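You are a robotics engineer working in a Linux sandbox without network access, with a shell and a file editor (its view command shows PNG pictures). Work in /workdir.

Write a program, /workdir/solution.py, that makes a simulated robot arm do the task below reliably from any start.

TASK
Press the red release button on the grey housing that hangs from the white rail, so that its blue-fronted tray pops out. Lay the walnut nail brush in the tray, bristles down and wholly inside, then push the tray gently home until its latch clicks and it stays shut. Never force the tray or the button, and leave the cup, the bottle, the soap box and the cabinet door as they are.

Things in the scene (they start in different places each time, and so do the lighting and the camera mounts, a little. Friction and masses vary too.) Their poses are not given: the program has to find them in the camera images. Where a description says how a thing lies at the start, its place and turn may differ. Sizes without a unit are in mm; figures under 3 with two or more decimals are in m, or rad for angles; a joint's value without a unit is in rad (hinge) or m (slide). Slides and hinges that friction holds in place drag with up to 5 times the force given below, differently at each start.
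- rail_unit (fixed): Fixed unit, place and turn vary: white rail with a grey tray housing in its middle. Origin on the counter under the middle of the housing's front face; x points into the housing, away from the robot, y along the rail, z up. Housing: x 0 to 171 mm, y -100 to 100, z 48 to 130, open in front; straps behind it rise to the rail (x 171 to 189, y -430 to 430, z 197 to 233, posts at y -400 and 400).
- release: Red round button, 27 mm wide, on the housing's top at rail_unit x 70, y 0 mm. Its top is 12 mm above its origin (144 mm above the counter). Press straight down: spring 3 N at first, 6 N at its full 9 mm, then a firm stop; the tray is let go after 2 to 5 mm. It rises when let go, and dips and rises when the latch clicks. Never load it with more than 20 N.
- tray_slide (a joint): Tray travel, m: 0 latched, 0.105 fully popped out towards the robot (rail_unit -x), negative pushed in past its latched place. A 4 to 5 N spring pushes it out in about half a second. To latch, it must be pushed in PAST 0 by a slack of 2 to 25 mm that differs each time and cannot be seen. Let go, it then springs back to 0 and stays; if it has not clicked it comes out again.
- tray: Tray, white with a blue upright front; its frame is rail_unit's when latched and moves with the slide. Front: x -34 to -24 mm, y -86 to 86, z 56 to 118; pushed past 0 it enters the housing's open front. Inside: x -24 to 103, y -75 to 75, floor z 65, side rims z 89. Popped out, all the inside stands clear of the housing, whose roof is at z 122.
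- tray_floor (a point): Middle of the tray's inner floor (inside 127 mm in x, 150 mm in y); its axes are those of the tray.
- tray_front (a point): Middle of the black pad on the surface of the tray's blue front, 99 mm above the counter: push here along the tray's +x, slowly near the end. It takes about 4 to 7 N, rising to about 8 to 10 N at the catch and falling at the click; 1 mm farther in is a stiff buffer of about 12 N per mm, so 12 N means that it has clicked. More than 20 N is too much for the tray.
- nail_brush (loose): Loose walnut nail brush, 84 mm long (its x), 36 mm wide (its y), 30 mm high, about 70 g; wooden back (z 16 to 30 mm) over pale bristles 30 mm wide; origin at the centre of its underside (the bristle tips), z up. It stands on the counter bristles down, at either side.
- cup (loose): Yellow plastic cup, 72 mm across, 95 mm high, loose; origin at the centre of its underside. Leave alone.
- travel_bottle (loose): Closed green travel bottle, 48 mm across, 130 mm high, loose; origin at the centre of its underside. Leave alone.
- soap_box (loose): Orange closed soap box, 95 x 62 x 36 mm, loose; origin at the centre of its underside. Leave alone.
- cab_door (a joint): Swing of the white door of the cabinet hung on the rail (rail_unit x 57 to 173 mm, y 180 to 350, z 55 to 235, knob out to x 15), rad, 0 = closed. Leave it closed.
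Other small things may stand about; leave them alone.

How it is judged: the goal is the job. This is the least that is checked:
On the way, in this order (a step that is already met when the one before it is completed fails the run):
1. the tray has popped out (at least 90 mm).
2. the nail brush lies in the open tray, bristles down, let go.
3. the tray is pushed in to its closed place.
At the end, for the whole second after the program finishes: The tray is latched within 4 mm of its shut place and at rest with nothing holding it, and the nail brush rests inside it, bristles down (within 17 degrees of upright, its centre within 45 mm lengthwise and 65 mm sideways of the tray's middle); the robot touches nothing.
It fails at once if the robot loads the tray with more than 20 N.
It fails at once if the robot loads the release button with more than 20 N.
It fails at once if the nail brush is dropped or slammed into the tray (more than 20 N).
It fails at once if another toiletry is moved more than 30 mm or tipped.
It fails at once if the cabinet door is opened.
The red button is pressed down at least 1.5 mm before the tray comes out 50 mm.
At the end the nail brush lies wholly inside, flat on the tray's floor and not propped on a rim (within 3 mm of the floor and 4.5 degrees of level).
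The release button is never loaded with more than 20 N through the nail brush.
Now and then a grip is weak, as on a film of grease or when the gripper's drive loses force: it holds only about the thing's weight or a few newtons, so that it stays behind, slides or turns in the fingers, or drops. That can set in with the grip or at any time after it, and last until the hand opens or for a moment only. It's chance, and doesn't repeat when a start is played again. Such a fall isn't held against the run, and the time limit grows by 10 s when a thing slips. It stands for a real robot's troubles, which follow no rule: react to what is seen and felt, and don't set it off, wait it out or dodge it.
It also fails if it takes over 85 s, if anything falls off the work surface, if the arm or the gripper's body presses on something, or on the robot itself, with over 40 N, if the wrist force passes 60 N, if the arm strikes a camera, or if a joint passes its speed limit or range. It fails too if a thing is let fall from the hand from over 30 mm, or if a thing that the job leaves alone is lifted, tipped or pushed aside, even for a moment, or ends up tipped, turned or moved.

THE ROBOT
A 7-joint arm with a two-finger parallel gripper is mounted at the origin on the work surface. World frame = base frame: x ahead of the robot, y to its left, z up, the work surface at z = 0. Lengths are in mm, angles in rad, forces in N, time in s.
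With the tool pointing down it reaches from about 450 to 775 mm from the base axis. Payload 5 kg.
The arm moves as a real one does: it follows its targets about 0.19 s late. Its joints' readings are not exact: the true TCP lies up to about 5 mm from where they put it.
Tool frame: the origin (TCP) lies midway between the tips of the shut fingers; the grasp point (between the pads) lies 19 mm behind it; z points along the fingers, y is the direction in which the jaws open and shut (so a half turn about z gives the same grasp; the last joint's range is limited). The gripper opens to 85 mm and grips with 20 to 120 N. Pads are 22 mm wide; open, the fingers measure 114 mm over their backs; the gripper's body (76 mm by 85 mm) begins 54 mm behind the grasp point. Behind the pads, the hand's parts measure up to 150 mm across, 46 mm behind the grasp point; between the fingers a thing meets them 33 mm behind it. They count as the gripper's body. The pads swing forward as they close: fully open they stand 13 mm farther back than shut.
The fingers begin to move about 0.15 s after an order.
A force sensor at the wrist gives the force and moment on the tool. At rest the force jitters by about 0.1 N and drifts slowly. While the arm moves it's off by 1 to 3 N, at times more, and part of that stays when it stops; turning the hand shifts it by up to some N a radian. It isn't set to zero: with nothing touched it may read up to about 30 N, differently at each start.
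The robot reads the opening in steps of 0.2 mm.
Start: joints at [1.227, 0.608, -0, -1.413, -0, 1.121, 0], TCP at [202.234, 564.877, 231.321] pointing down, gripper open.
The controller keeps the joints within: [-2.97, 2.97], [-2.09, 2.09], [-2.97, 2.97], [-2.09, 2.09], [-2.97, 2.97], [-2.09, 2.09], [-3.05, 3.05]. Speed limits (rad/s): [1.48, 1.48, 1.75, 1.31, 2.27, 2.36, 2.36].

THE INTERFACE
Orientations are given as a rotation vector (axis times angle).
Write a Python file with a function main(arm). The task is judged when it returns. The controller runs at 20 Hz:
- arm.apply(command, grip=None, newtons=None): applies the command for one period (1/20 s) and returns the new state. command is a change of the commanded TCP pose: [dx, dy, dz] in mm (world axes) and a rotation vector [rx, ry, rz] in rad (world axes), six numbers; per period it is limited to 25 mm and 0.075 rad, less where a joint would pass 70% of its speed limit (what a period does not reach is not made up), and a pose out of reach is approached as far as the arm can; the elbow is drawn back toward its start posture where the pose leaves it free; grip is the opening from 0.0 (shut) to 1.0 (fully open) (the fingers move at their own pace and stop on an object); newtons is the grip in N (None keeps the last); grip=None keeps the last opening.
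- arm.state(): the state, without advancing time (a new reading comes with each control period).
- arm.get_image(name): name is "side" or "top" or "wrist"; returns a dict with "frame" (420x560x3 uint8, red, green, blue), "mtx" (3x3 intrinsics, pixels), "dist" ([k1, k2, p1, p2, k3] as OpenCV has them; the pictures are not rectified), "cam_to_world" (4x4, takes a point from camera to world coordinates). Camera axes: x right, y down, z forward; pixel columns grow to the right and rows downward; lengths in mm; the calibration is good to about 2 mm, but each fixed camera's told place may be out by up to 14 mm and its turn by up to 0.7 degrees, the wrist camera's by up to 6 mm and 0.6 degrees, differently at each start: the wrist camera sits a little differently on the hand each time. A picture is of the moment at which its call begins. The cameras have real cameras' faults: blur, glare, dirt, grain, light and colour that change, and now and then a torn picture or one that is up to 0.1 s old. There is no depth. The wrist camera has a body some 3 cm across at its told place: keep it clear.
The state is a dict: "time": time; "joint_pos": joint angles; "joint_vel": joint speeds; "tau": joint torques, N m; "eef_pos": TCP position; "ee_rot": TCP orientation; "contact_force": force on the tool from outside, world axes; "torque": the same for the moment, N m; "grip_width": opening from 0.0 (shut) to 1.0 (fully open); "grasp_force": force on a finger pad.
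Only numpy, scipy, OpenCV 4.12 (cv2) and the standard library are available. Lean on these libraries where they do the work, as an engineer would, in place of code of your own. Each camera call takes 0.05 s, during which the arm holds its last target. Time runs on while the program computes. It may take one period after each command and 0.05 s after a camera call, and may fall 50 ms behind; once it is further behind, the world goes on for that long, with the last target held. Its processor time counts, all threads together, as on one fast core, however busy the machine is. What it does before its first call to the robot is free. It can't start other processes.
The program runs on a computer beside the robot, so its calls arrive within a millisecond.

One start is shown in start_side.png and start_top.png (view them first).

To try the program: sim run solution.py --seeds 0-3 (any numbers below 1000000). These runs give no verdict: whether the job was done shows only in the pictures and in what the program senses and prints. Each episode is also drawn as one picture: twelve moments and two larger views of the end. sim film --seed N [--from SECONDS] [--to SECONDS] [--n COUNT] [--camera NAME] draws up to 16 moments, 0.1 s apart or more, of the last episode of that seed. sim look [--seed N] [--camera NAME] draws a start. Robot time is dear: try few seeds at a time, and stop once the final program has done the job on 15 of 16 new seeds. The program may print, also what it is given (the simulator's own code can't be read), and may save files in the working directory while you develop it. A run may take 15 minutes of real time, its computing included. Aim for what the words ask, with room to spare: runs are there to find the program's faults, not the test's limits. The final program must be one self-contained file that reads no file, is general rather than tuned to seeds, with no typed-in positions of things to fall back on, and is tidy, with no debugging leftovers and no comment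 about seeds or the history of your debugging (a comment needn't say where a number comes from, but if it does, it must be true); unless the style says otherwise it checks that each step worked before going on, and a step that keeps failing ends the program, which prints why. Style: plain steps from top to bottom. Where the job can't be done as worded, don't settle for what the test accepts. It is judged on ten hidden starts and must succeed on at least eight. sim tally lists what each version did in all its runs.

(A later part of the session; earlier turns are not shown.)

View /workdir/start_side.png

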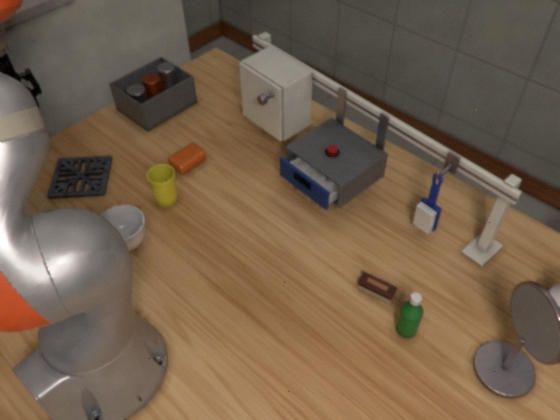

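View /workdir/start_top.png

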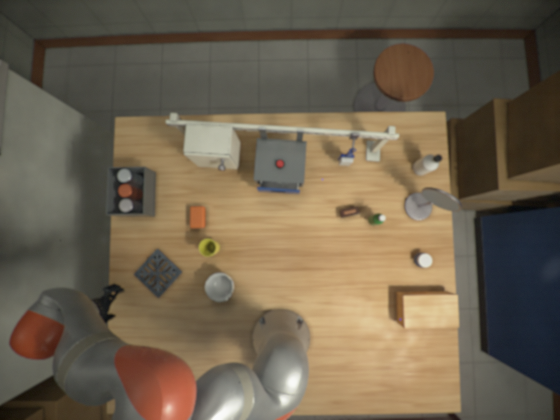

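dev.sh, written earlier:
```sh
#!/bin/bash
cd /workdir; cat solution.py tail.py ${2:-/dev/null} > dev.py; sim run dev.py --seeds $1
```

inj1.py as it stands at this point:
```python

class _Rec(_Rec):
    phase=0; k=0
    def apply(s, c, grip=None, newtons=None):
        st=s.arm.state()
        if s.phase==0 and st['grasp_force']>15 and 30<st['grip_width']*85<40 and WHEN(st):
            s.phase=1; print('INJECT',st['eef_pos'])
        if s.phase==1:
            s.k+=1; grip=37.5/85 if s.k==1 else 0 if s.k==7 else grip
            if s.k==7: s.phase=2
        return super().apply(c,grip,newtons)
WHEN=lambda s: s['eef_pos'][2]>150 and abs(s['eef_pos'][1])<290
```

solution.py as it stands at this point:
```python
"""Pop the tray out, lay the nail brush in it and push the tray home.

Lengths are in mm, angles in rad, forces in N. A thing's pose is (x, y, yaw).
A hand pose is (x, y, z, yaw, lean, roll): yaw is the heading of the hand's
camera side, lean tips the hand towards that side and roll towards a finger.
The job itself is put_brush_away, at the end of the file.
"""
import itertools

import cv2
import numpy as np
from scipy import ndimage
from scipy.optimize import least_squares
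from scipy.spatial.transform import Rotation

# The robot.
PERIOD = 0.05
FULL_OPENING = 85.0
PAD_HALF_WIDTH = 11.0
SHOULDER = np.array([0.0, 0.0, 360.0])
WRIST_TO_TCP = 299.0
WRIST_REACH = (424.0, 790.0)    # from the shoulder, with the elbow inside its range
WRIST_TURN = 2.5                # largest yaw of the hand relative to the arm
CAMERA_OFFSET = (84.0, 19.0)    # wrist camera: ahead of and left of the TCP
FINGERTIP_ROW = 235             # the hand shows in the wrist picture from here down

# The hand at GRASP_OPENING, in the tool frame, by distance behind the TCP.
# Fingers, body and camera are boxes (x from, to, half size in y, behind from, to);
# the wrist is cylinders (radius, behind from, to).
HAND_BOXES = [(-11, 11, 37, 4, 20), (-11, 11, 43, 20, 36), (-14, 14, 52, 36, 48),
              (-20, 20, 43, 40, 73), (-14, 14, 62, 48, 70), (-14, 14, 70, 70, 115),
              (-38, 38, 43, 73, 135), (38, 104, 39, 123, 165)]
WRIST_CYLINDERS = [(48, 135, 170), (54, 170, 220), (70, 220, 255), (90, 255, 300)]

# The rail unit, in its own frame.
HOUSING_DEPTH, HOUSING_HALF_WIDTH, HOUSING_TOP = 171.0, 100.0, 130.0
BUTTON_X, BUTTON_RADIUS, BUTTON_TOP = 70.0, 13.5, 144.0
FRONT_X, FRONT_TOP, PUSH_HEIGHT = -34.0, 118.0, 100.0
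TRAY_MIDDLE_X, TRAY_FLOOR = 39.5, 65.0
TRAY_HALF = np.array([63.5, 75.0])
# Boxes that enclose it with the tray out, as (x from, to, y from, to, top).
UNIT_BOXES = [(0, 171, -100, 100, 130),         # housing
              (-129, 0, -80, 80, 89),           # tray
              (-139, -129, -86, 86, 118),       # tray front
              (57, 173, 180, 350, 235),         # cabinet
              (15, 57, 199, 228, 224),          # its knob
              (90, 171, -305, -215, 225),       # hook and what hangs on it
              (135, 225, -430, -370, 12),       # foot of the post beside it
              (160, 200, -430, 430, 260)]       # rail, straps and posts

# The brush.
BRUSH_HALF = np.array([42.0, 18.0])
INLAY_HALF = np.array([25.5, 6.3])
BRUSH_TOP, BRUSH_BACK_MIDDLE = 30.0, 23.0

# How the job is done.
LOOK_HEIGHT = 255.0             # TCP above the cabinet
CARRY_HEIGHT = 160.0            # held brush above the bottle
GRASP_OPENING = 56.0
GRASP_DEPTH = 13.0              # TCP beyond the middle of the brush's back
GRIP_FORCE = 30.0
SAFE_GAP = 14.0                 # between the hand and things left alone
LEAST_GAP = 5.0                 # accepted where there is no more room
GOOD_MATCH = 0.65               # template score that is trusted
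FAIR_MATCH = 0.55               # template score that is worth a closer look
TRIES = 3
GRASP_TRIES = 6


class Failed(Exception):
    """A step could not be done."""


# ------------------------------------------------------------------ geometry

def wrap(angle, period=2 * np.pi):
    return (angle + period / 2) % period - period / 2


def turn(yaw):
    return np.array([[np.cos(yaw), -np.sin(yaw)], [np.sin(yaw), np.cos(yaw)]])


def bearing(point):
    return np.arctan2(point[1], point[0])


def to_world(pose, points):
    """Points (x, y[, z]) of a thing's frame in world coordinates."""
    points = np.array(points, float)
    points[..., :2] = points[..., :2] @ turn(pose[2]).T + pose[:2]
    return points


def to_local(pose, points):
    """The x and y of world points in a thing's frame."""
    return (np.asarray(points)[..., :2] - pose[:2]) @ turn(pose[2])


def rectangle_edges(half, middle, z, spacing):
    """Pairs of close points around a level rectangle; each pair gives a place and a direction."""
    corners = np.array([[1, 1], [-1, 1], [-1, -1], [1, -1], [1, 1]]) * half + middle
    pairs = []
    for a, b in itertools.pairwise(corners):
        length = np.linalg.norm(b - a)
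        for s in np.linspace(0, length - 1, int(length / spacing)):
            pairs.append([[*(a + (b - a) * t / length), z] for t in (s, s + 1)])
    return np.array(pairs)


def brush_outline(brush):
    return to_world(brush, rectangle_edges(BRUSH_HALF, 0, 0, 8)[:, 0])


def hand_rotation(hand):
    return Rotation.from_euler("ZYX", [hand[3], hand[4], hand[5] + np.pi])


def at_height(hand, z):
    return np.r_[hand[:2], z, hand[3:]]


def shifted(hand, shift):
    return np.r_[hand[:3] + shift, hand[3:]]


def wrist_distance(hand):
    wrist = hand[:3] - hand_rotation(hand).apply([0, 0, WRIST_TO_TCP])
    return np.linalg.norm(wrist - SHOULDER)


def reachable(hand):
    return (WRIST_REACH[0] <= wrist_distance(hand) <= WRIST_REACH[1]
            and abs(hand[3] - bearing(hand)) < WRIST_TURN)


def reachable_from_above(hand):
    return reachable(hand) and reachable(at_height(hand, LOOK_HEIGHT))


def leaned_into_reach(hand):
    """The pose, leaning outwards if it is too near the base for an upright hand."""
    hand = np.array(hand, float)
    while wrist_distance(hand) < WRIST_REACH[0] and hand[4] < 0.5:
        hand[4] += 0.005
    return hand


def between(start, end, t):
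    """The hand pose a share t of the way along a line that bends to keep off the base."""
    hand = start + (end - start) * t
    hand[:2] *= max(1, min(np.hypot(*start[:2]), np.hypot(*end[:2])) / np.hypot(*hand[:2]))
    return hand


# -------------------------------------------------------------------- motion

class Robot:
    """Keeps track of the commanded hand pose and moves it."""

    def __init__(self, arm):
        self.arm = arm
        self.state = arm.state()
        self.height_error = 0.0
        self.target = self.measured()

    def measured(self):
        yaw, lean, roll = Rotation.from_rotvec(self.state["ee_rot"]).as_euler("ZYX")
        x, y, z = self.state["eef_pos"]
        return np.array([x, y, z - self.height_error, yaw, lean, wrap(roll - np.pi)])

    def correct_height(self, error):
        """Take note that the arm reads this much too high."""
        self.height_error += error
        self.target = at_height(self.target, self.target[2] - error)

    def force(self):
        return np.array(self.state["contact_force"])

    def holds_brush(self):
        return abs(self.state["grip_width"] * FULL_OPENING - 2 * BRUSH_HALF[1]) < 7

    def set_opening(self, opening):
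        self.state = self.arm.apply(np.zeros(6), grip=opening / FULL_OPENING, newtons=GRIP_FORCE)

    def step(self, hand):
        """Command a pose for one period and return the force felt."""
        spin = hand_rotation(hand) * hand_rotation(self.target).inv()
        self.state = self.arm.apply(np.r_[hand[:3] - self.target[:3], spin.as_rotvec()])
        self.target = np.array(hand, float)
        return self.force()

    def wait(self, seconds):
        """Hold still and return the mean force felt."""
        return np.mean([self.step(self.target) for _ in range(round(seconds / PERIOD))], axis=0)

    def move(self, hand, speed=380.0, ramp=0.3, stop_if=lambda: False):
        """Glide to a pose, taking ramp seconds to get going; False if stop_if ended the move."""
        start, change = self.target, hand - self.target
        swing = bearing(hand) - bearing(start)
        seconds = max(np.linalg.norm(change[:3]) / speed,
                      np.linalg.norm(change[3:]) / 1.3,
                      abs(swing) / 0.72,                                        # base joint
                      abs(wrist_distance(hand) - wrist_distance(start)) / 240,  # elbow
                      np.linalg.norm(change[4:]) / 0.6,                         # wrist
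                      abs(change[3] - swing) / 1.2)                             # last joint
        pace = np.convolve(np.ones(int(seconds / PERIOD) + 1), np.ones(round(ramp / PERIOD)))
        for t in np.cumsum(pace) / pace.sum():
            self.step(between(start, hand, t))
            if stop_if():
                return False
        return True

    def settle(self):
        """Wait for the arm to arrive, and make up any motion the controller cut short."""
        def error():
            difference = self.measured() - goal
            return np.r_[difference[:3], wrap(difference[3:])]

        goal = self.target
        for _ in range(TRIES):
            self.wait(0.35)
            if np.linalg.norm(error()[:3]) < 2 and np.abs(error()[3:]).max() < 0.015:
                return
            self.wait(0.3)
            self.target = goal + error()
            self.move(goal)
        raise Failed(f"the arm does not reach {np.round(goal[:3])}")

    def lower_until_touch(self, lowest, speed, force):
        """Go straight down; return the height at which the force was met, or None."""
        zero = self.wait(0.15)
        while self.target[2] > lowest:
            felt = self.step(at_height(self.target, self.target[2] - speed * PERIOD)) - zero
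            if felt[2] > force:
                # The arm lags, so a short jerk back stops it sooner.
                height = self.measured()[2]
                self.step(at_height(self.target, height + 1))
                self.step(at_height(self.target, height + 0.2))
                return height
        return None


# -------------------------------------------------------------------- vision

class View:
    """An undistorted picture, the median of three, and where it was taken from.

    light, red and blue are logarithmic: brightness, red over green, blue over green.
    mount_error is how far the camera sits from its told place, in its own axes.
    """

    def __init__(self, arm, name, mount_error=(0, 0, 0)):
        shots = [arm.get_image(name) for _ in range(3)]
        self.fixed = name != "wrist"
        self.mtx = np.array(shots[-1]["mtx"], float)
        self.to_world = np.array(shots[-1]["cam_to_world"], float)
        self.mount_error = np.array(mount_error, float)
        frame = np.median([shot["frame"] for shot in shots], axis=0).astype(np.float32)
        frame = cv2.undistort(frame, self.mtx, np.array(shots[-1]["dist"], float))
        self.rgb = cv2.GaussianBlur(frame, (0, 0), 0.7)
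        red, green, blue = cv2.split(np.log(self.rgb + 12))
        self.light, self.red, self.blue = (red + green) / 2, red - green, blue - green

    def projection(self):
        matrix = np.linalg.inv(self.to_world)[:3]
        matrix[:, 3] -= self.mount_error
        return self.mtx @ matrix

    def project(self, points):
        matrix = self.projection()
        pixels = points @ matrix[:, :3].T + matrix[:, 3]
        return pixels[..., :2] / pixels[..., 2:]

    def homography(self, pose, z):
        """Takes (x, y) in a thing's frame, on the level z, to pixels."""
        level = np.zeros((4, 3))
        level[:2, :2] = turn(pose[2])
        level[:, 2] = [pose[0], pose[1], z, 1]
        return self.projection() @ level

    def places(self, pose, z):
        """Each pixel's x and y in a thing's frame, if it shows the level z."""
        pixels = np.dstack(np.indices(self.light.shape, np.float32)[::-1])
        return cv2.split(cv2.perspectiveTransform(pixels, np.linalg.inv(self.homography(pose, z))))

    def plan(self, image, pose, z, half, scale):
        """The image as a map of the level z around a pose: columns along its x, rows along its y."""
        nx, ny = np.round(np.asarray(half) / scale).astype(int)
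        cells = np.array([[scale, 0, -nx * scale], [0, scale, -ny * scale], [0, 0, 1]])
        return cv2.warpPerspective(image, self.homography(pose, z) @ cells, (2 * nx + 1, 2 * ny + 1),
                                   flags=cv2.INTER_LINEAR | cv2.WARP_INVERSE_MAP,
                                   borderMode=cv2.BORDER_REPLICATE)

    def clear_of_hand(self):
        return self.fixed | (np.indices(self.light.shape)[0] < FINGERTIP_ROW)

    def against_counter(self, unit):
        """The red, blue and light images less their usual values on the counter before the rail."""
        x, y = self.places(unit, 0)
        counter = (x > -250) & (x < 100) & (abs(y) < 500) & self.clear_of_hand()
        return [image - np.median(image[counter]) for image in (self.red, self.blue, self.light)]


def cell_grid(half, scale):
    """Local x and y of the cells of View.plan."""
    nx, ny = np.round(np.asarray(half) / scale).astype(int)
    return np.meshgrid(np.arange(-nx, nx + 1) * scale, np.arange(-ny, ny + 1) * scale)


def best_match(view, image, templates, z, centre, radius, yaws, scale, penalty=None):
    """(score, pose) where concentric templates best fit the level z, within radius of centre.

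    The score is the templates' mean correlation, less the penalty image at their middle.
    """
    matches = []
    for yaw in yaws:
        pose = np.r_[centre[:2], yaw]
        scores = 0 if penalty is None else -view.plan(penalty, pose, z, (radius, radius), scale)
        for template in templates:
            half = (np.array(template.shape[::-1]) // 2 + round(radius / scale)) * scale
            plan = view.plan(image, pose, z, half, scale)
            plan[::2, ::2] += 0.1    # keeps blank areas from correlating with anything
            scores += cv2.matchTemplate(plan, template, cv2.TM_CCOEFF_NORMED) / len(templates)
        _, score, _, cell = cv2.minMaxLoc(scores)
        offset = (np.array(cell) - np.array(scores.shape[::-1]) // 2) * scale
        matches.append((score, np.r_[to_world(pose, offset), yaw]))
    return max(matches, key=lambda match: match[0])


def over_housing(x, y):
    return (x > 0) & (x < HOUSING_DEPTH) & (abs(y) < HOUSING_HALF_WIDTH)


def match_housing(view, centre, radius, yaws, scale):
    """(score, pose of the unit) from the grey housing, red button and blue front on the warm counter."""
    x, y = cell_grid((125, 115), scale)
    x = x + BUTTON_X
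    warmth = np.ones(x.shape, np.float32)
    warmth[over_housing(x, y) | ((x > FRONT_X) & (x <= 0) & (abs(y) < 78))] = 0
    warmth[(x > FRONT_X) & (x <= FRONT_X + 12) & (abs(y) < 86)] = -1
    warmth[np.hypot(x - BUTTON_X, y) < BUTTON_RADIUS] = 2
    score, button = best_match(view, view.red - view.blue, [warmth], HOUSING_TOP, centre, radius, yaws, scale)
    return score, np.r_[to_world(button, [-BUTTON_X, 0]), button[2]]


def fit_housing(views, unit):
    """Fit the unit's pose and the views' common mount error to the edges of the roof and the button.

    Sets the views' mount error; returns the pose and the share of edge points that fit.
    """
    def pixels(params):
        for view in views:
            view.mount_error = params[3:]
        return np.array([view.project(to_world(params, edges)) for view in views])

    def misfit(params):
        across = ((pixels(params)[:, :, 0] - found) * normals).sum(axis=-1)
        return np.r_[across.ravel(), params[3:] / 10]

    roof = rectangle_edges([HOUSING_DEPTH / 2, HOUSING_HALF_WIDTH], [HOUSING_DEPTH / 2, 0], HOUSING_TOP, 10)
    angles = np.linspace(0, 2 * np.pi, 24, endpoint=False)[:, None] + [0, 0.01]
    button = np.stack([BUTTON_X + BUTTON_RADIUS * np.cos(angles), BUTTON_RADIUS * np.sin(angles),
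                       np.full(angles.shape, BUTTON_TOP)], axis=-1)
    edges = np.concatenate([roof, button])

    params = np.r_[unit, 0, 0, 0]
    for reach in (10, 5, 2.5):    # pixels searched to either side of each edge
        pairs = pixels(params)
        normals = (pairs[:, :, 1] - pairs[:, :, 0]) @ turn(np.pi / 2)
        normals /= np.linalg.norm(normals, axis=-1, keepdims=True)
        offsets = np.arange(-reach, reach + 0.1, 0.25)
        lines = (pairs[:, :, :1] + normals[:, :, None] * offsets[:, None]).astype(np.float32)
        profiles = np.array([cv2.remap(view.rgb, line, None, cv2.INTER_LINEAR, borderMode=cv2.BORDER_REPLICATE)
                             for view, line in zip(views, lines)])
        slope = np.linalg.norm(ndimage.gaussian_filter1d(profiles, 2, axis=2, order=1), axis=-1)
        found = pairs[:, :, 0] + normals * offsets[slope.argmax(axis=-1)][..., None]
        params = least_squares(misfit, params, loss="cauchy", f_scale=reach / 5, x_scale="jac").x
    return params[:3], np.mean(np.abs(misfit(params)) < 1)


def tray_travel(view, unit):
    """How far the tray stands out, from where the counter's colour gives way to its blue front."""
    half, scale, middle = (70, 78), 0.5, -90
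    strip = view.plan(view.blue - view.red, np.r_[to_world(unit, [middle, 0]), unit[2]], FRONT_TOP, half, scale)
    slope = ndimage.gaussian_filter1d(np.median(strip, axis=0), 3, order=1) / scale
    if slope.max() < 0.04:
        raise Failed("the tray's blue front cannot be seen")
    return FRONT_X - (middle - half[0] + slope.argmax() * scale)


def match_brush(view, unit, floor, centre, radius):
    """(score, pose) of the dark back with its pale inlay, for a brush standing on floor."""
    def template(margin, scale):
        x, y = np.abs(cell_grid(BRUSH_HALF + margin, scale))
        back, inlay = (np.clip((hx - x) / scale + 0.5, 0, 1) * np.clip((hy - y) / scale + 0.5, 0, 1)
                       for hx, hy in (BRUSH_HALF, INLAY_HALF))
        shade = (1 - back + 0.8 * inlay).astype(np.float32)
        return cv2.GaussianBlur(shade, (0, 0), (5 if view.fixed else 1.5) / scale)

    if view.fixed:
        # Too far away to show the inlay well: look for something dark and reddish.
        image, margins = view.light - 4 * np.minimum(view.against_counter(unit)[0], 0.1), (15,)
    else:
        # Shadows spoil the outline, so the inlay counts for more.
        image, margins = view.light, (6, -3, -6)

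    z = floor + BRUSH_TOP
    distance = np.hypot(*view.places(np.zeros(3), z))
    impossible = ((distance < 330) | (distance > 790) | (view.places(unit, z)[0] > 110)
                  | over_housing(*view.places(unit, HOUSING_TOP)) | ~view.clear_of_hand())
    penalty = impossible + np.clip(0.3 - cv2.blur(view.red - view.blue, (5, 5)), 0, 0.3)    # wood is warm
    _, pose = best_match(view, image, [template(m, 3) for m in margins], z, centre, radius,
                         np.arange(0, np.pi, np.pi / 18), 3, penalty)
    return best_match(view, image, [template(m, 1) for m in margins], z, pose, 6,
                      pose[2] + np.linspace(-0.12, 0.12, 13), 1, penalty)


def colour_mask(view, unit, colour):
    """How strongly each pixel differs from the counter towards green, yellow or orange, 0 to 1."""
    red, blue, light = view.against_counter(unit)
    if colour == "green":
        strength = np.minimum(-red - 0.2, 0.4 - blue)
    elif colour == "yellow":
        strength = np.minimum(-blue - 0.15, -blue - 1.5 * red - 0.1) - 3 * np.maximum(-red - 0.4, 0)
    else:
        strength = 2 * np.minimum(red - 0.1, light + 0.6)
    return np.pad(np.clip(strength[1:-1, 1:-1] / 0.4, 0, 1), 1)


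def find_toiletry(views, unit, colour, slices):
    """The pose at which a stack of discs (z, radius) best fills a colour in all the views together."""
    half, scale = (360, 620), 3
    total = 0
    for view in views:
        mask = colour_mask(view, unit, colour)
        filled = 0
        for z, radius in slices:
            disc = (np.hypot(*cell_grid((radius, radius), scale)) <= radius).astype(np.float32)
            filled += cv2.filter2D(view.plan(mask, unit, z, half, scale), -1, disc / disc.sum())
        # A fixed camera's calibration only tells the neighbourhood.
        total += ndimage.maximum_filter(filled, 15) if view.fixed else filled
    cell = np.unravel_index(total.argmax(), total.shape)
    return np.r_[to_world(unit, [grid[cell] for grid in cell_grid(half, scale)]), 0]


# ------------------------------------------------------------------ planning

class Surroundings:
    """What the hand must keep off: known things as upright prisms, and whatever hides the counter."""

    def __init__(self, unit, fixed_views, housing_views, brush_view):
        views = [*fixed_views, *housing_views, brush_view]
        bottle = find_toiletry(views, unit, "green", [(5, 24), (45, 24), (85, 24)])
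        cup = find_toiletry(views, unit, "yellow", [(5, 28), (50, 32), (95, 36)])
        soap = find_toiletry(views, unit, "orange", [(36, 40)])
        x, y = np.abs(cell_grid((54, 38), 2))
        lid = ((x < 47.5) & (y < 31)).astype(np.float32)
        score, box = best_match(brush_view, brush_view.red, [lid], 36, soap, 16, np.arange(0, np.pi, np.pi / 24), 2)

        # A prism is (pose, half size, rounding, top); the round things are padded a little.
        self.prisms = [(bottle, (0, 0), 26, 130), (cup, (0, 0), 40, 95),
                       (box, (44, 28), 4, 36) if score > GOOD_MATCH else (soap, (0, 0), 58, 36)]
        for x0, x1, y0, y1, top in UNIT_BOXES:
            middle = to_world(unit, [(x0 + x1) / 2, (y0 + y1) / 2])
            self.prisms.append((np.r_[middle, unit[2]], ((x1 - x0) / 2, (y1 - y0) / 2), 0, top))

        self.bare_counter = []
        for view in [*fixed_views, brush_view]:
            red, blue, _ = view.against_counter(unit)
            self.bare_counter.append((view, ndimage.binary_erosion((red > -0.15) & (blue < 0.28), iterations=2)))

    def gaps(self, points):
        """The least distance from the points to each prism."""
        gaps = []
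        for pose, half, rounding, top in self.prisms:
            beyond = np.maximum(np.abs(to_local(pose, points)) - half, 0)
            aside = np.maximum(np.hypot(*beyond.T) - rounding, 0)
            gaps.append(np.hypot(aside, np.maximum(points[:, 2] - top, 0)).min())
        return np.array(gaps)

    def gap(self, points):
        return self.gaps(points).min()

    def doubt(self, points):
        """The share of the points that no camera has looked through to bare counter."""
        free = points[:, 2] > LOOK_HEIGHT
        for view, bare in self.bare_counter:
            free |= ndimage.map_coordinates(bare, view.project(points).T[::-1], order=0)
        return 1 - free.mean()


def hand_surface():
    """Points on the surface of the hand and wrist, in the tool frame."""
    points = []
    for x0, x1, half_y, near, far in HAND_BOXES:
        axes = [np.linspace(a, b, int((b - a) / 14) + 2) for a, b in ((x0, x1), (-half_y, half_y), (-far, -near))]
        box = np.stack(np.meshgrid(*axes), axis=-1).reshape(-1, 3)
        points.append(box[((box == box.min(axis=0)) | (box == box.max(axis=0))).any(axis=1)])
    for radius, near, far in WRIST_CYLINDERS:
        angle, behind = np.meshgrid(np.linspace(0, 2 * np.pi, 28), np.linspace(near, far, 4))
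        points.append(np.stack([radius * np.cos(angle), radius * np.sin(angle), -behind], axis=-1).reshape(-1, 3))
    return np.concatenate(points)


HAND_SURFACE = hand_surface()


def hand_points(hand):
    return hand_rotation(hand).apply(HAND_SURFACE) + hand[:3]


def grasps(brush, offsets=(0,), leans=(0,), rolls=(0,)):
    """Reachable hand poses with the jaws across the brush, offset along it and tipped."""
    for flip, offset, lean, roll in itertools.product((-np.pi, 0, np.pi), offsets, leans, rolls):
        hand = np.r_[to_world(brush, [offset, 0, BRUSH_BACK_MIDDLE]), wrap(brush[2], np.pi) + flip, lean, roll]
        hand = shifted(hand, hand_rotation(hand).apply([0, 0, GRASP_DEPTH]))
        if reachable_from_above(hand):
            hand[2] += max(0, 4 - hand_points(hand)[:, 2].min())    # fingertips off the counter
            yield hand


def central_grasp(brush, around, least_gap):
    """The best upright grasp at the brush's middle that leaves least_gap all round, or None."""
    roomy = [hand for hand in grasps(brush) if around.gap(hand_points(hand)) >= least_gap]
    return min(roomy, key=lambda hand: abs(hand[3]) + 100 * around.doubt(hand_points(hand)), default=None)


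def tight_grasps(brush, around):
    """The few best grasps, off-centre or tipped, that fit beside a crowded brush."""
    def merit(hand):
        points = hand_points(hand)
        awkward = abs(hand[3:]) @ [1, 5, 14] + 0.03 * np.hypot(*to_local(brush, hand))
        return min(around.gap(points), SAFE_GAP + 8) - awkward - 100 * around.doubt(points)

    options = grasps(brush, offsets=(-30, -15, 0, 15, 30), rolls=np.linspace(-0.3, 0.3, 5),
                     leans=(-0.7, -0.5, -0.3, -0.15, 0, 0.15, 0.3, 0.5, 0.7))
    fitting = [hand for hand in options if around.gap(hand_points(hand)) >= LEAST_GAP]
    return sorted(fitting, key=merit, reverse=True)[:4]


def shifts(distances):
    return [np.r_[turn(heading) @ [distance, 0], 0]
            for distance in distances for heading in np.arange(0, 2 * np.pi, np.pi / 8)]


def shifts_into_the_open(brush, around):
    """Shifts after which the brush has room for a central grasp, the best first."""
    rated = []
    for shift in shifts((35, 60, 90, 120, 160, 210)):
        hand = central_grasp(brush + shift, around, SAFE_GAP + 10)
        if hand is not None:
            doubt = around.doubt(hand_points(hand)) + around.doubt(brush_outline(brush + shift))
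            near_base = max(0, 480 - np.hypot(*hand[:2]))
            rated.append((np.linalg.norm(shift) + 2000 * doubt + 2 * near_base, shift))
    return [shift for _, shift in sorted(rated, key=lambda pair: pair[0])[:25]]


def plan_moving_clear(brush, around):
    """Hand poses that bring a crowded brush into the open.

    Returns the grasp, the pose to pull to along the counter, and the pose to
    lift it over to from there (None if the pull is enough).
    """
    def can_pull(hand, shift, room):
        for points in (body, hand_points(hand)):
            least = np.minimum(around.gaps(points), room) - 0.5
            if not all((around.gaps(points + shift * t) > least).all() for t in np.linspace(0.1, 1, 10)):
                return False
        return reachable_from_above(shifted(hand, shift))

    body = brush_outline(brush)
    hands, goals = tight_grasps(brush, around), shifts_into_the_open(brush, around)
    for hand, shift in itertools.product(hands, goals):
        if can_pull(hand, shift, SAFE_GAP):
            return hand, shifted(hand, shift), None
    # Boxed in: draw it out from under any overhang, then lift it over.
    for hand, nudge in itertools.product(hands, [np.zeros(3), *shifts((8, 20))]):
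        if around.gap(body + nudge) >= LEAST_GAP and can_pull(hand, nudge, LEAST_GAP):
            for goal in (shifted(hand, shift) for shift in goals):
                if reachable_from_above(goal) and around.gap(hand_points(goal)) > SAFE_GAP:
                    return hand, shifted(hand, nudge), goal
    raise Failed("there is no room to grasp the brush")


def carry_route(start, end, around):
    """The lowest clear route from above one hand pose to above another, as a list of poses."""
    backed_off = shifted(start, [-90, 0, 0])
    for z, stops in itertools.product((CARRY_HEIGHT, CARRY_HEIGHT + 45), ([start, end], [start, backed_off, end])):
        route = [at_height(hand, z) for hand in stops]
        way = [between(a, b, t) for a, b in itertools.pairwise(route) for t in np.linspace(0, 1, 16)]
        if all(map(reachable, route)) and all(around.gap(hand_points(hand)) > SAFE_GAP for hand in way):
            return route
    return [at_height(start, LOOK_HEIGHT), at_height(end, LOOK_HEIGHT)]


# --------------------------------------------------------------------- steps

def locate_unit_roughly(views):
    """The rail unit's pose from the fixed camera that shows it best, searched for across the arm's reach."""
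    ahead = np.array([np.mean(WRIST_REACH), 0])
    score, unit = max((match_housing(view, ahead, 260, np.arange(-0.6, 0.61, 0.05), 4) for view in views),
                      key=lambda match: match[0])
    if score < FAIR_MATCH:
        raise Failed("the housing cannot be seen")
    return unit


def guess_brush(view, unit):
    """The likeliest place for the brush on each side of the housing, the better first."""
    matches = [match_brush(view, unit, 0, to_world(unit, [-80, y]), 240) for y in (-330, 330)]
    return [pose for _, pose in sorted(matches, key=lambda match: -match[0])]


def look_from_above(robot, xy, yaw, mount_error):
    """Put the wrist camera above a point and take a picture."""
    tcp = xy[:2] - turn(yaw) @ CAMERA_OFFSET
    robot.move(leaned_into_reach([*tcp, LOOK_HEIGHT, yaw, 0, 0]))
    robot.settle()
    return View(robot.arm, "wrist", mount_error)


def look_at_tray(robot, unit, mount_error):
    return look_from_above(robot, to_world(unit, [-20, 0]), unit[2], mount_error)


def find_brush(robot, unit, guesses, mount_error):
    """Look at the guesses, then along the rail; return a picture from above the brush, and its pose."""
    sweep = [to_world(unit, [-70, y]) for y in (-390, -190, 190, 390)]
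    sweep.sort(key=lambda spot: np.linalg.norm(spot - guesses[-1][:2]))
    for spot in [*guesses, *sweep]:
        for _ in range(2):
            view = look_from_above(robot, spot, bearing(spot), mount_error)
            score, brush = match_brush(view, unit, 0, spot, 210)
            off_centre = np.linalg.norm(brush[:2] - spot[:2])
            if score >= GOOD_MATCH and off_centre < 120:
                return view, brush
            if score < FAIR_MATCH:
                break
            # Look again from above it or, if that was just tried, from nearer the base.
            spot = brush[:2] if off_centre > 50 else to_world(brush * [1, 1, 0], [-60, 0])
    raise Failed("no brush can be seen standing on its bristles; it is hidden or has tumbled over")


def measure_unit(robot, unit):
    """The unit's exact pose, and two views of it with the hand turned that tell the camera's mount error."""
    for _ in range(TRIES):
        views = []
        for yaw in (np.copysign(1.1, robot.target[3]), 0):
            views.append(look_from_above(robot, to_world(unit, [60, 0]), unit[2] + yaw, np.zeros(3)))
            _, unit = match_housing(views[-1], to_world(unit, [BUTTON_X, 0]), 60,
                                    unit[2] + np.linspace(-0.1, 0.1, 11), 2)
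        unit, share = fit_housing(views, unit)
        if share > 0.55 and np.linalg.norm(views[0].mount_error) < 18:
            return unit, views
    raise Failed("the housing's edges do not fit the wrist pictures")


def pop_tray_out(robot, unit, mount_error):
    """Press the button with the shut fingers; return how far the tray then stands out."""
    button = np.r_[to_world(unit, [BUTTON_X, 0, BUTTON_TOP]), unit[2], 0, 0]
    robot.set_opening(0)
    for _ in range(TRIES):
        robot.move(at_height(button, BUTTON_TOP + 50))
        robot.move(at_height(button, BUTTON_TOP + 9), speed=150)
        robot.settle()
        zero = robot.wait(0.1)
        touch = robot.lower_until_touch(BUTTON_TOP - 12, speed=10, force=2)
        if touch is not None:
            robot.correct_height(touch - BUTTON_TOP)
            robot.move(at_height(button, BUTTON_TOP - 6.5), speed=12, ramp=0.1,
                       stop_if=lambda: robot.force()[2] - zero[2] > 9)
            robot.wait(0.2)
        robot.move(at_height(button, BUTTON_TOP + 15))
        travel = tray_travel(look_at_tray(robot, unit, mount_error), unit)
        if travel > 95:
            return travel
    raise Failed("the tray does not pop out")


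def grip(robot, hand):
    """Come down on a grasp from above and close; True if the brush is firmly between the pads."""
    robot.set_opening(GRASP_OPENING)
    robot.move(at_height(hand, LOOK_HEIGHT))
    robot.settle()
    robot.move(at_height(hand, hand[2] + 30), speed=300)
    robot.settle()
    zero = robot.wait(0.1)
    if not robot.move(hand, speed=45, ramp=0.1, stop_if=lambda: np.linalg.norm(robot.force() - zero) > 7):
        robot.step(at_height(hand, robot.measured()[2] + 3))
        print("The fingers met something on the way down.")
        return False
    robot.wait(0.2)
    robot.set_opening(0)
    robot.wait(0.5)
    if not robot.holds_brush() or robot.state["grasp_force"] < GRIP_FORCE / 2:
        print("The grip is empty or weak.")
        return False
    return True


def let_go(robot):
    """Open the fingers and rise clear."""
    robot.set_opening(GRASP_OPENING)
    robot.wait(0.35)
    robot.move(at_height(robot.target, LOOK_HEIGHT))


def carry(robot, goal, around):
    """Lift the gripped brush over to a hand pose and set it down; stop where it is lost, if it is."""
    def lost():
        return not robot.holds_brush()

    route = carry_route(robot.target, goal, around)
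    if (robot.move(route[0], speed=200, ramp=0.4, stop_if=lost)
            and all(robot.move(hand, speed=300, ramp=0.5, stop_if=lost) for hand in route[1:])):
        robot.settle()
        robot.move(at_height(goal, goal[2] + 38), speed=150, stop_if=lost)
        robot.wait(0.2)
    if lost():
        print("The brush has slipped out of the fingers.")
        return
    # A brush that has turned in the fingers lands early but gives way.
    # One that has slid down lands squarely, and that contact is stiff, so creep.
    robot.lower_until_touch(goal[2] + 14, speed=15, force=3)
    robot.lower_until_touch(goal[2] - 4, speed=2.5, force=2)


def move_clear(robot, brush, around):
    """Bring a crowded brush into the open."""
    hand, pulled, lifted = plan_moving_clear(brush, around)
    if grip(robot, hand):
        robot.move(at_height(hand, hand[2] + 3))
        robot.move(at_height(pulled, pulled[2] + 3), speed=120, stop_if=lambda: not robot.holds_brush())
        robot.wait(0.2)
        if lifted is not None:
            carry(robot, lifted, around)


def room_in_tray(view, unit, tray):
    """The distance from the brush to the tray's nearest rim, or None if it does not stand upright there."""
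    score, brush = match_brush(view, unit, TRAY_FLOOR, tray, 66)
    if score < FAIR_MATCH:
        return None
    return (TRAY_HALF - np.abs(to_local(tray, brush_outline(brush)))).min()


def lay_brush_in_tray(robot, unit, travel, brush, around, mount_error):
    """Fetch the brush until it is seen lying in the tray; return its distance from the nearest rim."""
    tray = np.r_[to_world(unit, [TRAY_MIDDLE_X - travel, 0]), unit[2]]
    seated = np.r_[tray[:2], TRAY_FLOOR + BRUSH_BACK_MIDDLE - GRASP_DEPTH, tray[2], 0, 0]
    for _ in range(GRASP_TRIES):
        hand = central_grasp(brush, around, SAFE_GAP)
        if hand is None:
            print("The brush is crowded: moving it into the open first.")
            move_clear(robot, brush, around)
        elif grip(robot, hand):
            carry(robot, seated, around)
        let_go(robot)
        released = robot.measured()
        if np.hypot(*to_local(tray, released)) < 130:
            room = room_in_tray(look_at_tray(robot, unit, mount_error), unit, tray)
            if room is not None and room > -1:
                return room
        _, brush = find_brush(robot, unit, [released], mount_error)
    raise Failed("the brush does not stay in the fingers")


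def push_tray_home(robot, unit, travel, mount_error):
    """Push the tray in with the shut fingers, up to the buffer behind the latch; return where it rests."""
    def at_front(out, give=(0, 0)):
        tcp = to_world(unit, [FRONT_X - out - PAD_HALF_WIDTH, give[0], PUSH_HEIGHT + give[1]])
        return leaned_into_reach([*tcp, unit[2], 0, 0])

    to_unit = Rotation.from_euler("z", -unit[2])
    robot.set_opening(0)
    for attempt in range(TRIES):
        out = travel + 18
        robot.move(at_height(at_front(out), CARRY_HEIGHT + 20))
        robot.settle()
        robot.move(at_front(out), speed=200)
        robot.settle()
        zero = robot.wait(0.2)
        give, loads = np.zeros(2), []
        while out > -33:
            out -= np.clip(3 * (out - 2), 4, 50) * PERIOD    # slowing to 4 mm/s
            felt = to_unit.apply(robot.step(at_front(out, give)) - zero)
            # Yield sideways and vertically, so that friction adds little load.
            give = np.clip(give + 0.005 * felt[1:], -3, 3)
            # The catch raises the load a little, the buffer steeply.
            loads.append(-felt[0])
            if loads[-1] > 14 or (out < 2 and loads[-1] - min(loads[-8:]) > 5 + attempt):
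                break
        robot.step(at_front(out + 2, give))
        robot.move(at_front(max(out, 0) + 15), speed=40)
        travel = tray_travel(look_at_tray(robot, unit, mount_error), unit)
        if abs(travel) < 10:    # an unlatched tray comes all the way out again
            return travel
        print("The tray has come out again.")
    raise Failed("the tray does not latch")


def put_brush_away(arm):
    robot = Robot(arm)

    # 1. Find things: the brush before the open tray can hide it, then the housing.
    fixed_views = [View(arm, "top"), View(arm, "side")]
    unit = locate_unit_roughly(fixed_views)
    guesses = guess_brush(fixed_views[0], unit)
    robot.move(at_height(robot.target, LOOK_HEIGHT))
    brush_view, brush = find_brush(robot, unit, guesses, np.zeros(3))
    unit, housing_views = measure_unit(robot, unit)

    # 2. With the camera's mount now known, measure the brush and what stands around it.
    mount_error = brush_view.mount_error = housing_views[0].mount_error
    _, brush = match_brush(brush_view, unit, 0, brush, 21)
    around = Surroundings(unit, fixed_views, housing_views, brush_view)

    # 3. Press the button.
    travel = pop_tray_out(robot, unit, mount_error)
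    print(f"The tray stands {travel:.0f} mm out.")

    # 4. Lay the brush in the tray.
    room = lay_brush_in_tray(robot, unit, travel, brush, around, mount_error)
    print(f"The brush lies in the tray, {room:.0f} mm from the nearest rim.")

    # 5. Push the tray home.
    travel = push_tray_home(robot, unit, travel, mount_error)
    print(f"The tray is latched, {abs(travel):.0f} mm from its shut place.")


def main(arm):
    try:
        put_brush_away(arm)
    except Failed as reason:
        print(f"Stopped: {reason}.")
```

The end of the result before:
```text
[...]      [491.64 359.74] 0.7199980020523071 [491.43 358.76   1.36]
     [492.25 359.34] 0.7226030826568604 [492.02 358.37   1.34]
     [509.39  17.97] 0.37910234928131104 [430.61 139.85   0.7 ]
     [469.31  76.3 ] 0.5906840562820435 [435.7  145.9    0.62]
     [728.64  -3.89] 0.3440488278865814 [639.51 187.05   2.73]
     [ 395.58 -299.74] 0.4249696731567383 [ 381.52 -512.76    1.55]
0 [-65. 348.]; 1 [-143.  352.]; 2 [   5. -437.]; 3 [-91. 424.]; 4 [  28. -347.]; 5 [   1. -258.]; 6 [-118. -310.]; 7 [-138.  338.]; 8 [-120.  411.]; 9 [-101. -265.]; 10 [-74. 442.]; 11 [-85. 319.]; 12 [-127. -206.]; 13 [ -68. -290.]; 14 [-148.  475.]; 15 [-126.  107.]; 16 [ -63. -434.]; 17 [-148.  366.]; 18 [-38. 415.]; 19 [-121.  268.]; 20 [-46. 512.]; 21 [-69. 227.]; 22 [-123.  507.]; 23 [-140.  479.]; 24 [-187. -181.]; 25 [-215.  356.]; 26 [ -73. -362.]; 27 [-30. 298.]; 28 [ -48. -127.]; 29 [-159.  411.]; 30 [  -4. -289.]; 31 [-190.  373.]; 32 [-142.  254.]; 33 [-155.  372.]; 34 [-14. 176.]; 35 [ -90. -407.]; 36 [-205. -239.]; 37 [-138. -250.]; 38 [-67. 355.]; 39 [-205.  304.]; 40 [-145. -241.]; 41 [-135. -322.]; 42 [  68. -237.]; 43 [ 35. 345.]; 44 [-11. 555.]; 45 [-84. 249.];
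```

```bash
cd /workdir; python3 - <<'E'
s=open('/workdir/solution.py').read()
def rep(a,b,n=1):
    global s
    assert a in s,a
    s=s.replace(a,b)
rep('''    if slope.max() < 0.04:
        raise Failed("the tray's blue front cannot be seen")
    return FRONT_X - (middle - half[0] + slope.argmax() * scale)''','''    edges, _ = find_peaks(slope, height=max(0.04, 0.6 * slope.max()))
    if not len(edges):
        raise Failed("the tray's blue front cannot be seen")
    return FRONT_X - (middle - half[0] + edges[0] * scale)''')
rep("from scipy.spatial","from scipy.signal import find_peaks\nfrom scipy.spatial")
rep('''        travel = tray_travel(look_at_tray(robot, unit, mount_error), unit)
        if abs(travel) < 10:    # an unlatched tray comes all the way out again
            return travel''','''        rest = tray_travel(look_at_tray(robot, unit, mount_error), unit)
        if abs(rest) < 10:    # an unlatched tray comes all the way out again
            return rest''')
rep('''    travel = push_tray_home(robot, unit, travel, mount_error)
    print(f"The tray is latched, {abs(travel):.0f}''','''    rest = push_tray_home(robot, unit, travel, mount_error)
    print(f"The tray is latched, {abs(rest):.0f}''')
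open('/workdir/solution.py','w').write(s)
E
cat >> tail.py <<'E'
def _trace(name,fmt):
    f=globals()[name]
    def g(*a,**k):
        r=f(*a,**k); print(name,*fmt(a,r)); return r
    globals()[name]=g
_trace('match_brush',lambda a,r:(r[0],r[1],to_local(a[1],r[1])))
_trace('plan_moving_clear',lambda a,r:(*r,a[1].gap(hand_points(r[0]))))
E
./dev.sh 12,42,35; (cat inj.py; echo "WHEN=lambda s: s['eef_pos'][2]>150 and abs(s['eef_pos'][1])<290") > inj1.py; ./dev.sh 100 inj1.py; (cat inj.py; echo "WHEN=lambda s: 140<s['eef_pos'][2]<156 and abs(s['eef_pos'][1])<120") > inj2.py; ./dev.sh 101 inj2.py
```

```text
seed 12: ran (70.26 s, 1.51 s of it while the program computed)
  peaks (forces smoothed over 0.04 s; joint_speed as a share of its limit): {'wrist_N': 12.48, 'joint_speed': 0.7}
  printed:
    [0.4] match_brush 0.74 [ 390.59 -188.42    1.71] [-126.52 -209.08]
    [0.4] match_brush 0.65 [620.17 317.45   1.44] [ 51.41 317.18]
    [4.0] match_brush 0.49 [ 292.59 -332.42    1.57] [-209.66 -362.15]
    [6.2] match_brush 0.46 [558.19 392.36   0.99] [-17.73 385.52]
    [7.3] match_brush 0.47 [530.78 385.8    2.6 ] [-44.36 376.27]
    [8.6] match_brush 0.47 [527.87 297.62   1.75] [-38.45 288.23]
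    [10.5] match_brush 0.53 [ 294.53 -375.03    1.53] [-203.47 -404.35]
    [11.8] match_brush 0.78 [ 599.11 -398.17    0.89] [ 101.9  -396.97]
    [13.3] match_brush 0.8 [ 594.88 -398.54    0.89] [  97.73 -397.76]
    [17.1] match_brush 0.8 [ 593.52 -398.64    0.89] [  83.91 -384.48]
    [22.8] The tray stands 104 mm out.
    [22.8] The brush is crowded: moving it into the open first.
    [23.2] plan_moving_clear [ 577.11 -419.01   10.58    0.89   -0.3     0.  ] [ 517.11 -419.01   10.58    0.89   -0.3     0.  ] None 23.23
    [33.8] match_brush 0.83 [ 534.57 -399.81    0.89] [  25.33 -391.13]
    [54.2] match_brush 0.86 [482.57  -2.11   3.05] [-63.5  -0. ]
    [54.2] The brush lies in the tray, 20 mm from the nearest rim.
    [68.9] The tray is latched, 1 mm from its shut place.
    data/run_1799221805.04.pkl
seed 42: ran (59.55 s, 1.15 s of it while the program computed)
  peaks (forces smoothed over 0.04 s; joint_speed as a share of its limit): {'wrist_N': 12.4, 'joint_speed': 0.62}
  printed:
    [0.4] match_brush 0.76 [ 672.36 -290.98    2.93] [  76.73 -249.88]
    [0.4] match_brush 0.67 [475.2  344.26   0.31] [-88.43 394.42]
    [5.0] match_brush 0.39 [ 494.66 -361.04    0.29] [-104.24 -310.98]
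    [7.4] match_brush 0.68 [458.12 349.31   0.23] [-105.23  400.32]
    [11.2] match_brush 0.68 [460.62 346.65   0.23] [-98.88 398.88]
    [16.8] The tray stands 106 mm out.
    [16.8] The brush is crowded: moving it into the open first.
    [17.2] plan_moving_clear [449.77 344.05  10.58   0.23  -0.3    0.  ] [426.81 288.62  10.58   0.23  -0.3    0.  ] None 31.39
    [25.8] match_brush 0.72 [437.19 290.87   0.23] [-126.15  344.88]
    [43.6] match_brush 0.86 [521.39 -49.96   0.09] [-65.98  -1.  ]
    [43.6] The brush lies in the tray, 21 mm from the nearest rim.
    [58.2] The tray is latched, 2 mm from its shut place.
    data/run_1799221795.40.pkl
seed 35: ran (14.06 s, 0.51 s of it while the program computed)
  peaks (forces smoothed over 0.04 s; joint_speed as a share of its limit): {'wrist_N': 2.29, 'joint_speed': 0.61}
  printed:
    [0.4] match_brush 0.67 [ 422.79 -273.97    2.31] [-145.09 -271.37]
    [0.4] match_brush 0.53 [597.33 181.25   1.51] [ 95.53 152.66]
    [4.2] match_brush 0.47 [ 422.27 -276.23    2.38] [-145.93 -273.52]
    [6.2] match_brush 0.37 [498.77 256.27   0.21] [  9.28 241.57]
    [7.7] match_brush 0.5 [571.72 380.8    0.29] [100.02 353.8 ]
    [9.0] match_brush 0.5 [262.95 541.45   2.29] [-181.27  558.78]
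    [11.4] match_brush 0.52 [ 693.94 -224.36    2.72] [ 130.44 -262.84]
    [12.8] match_brush 0.41 [ 421.27 -276.81    2.42] [-147.01 -273.94]
    [12.8] Stopped: no brush can be seen standing on its bristles; it is hidden or has tumbled over.
    data/run_1799221767.03.pkl
seed 12 drawn, picture: /workdir/pics/film_28_12.png
seed 35 drawn, picture: /workdir/pics/film_28_35.png
seed 42 drawn, picture: /workdir/pics/film_28_42.png
3 run
seed 100: ran (31.67 s, 0.97 s of it while the program computed)
  peaks (forces smoothed over 0.04 s; joint_speed as a share of its limit): {'wrist_N': 6.01, 'joint_speed': 0.57}
  printed:
    [0.4] match_brush 0.67 [ 390.89 -273.9     1.73] [ -86.75 -291.12]
    [0.4] match_brush 0.91 [485.05 338.22   1.48] [-85.13 328.2 ]
    [2.6] match_brush 0.73 [487.58 358.11   1.38] [-85.6  348.24]
    [6.2] match_brush 0.73 [490.72 358.57   1.38] [-84.21 334.87]
    [11.9] The tray stands 105 mm out.
    [18.5] INJECT [485.69 288.26 161.8 ]
    [19.1] The brush has slipped out of the fingers.
    [21.1] match_brush 0.35 [474.2  110.66   2.39] [-67.45  86.98]
    [22.1] match_brush 0.5 [679.22 190.14   0.1 ] [125.1  193.15]
    [23.3] match_brush 0.42 [442.21 191.39   0.62] [-109.95  162.71]
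    [25.2] match_brush 0.46 [ 454.17 -279.83    0.19] [ -35.11 -302.69]
    [27.5] match_brush 0.46 [618.98 413.26   1.61] [ 35.58 406.21]
    [30.4] match_brush 0.46 [ 382.9  -497.67    1.55] [ -76.62 -528.1 ]
    [30.4] Stopped: no brush can be seen standing on its bristles; it is hidden or has tumbled over.
    data/run_1799221831.79.pkl
seed 100 drawn, picture: /workdir/pics/film_29_100.png
1 run
seed 101: ran (46.18 s, 0.78 s of it while the program computed)
  peaks (forces smoothed over 0.04 s; joint_speed as a share of its limit): {'wrist_N': 12.24, 'joint_speed': 0.66}
  printed:
    [0.4] match_brush 0.71 [ 533.4  -378.88    2.95] [ -54.45 -370.73]
    [0.4] match_brush 0.94 [497.97 476.2    2.07] [-47.1  485.05]
    [2.4] match_brush 0.9 [498.56 481.16   2.09] [-46.25 489.98]
    [6.4] match_brush 0.9 [501.16 482.66   2.09] [-56.53 493.4 ]
    [12.0] The tray stands 104 mm out.
    [17.7] The brush has slipped out of the fingers.
    [21.2] match_brush 0.89 [501.06 481.96   2.09] [-56.67 492.7 ]
    [30.3] INJECT [513.6  -11.48 155.65]
    [35.4] match_brush 0.84 [518.47  36.97   0.31] [-57.04  47.36]
    [35.4] The brush lies in the tray, -1 mm from the nearest rim.
    [44.8] The tray is latched, 1 mm from its shut place.
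    data/run_1799221874.93.pkl
seed 101 drawn, picture: /workdir/pics/film_30_101.png
1 run
```

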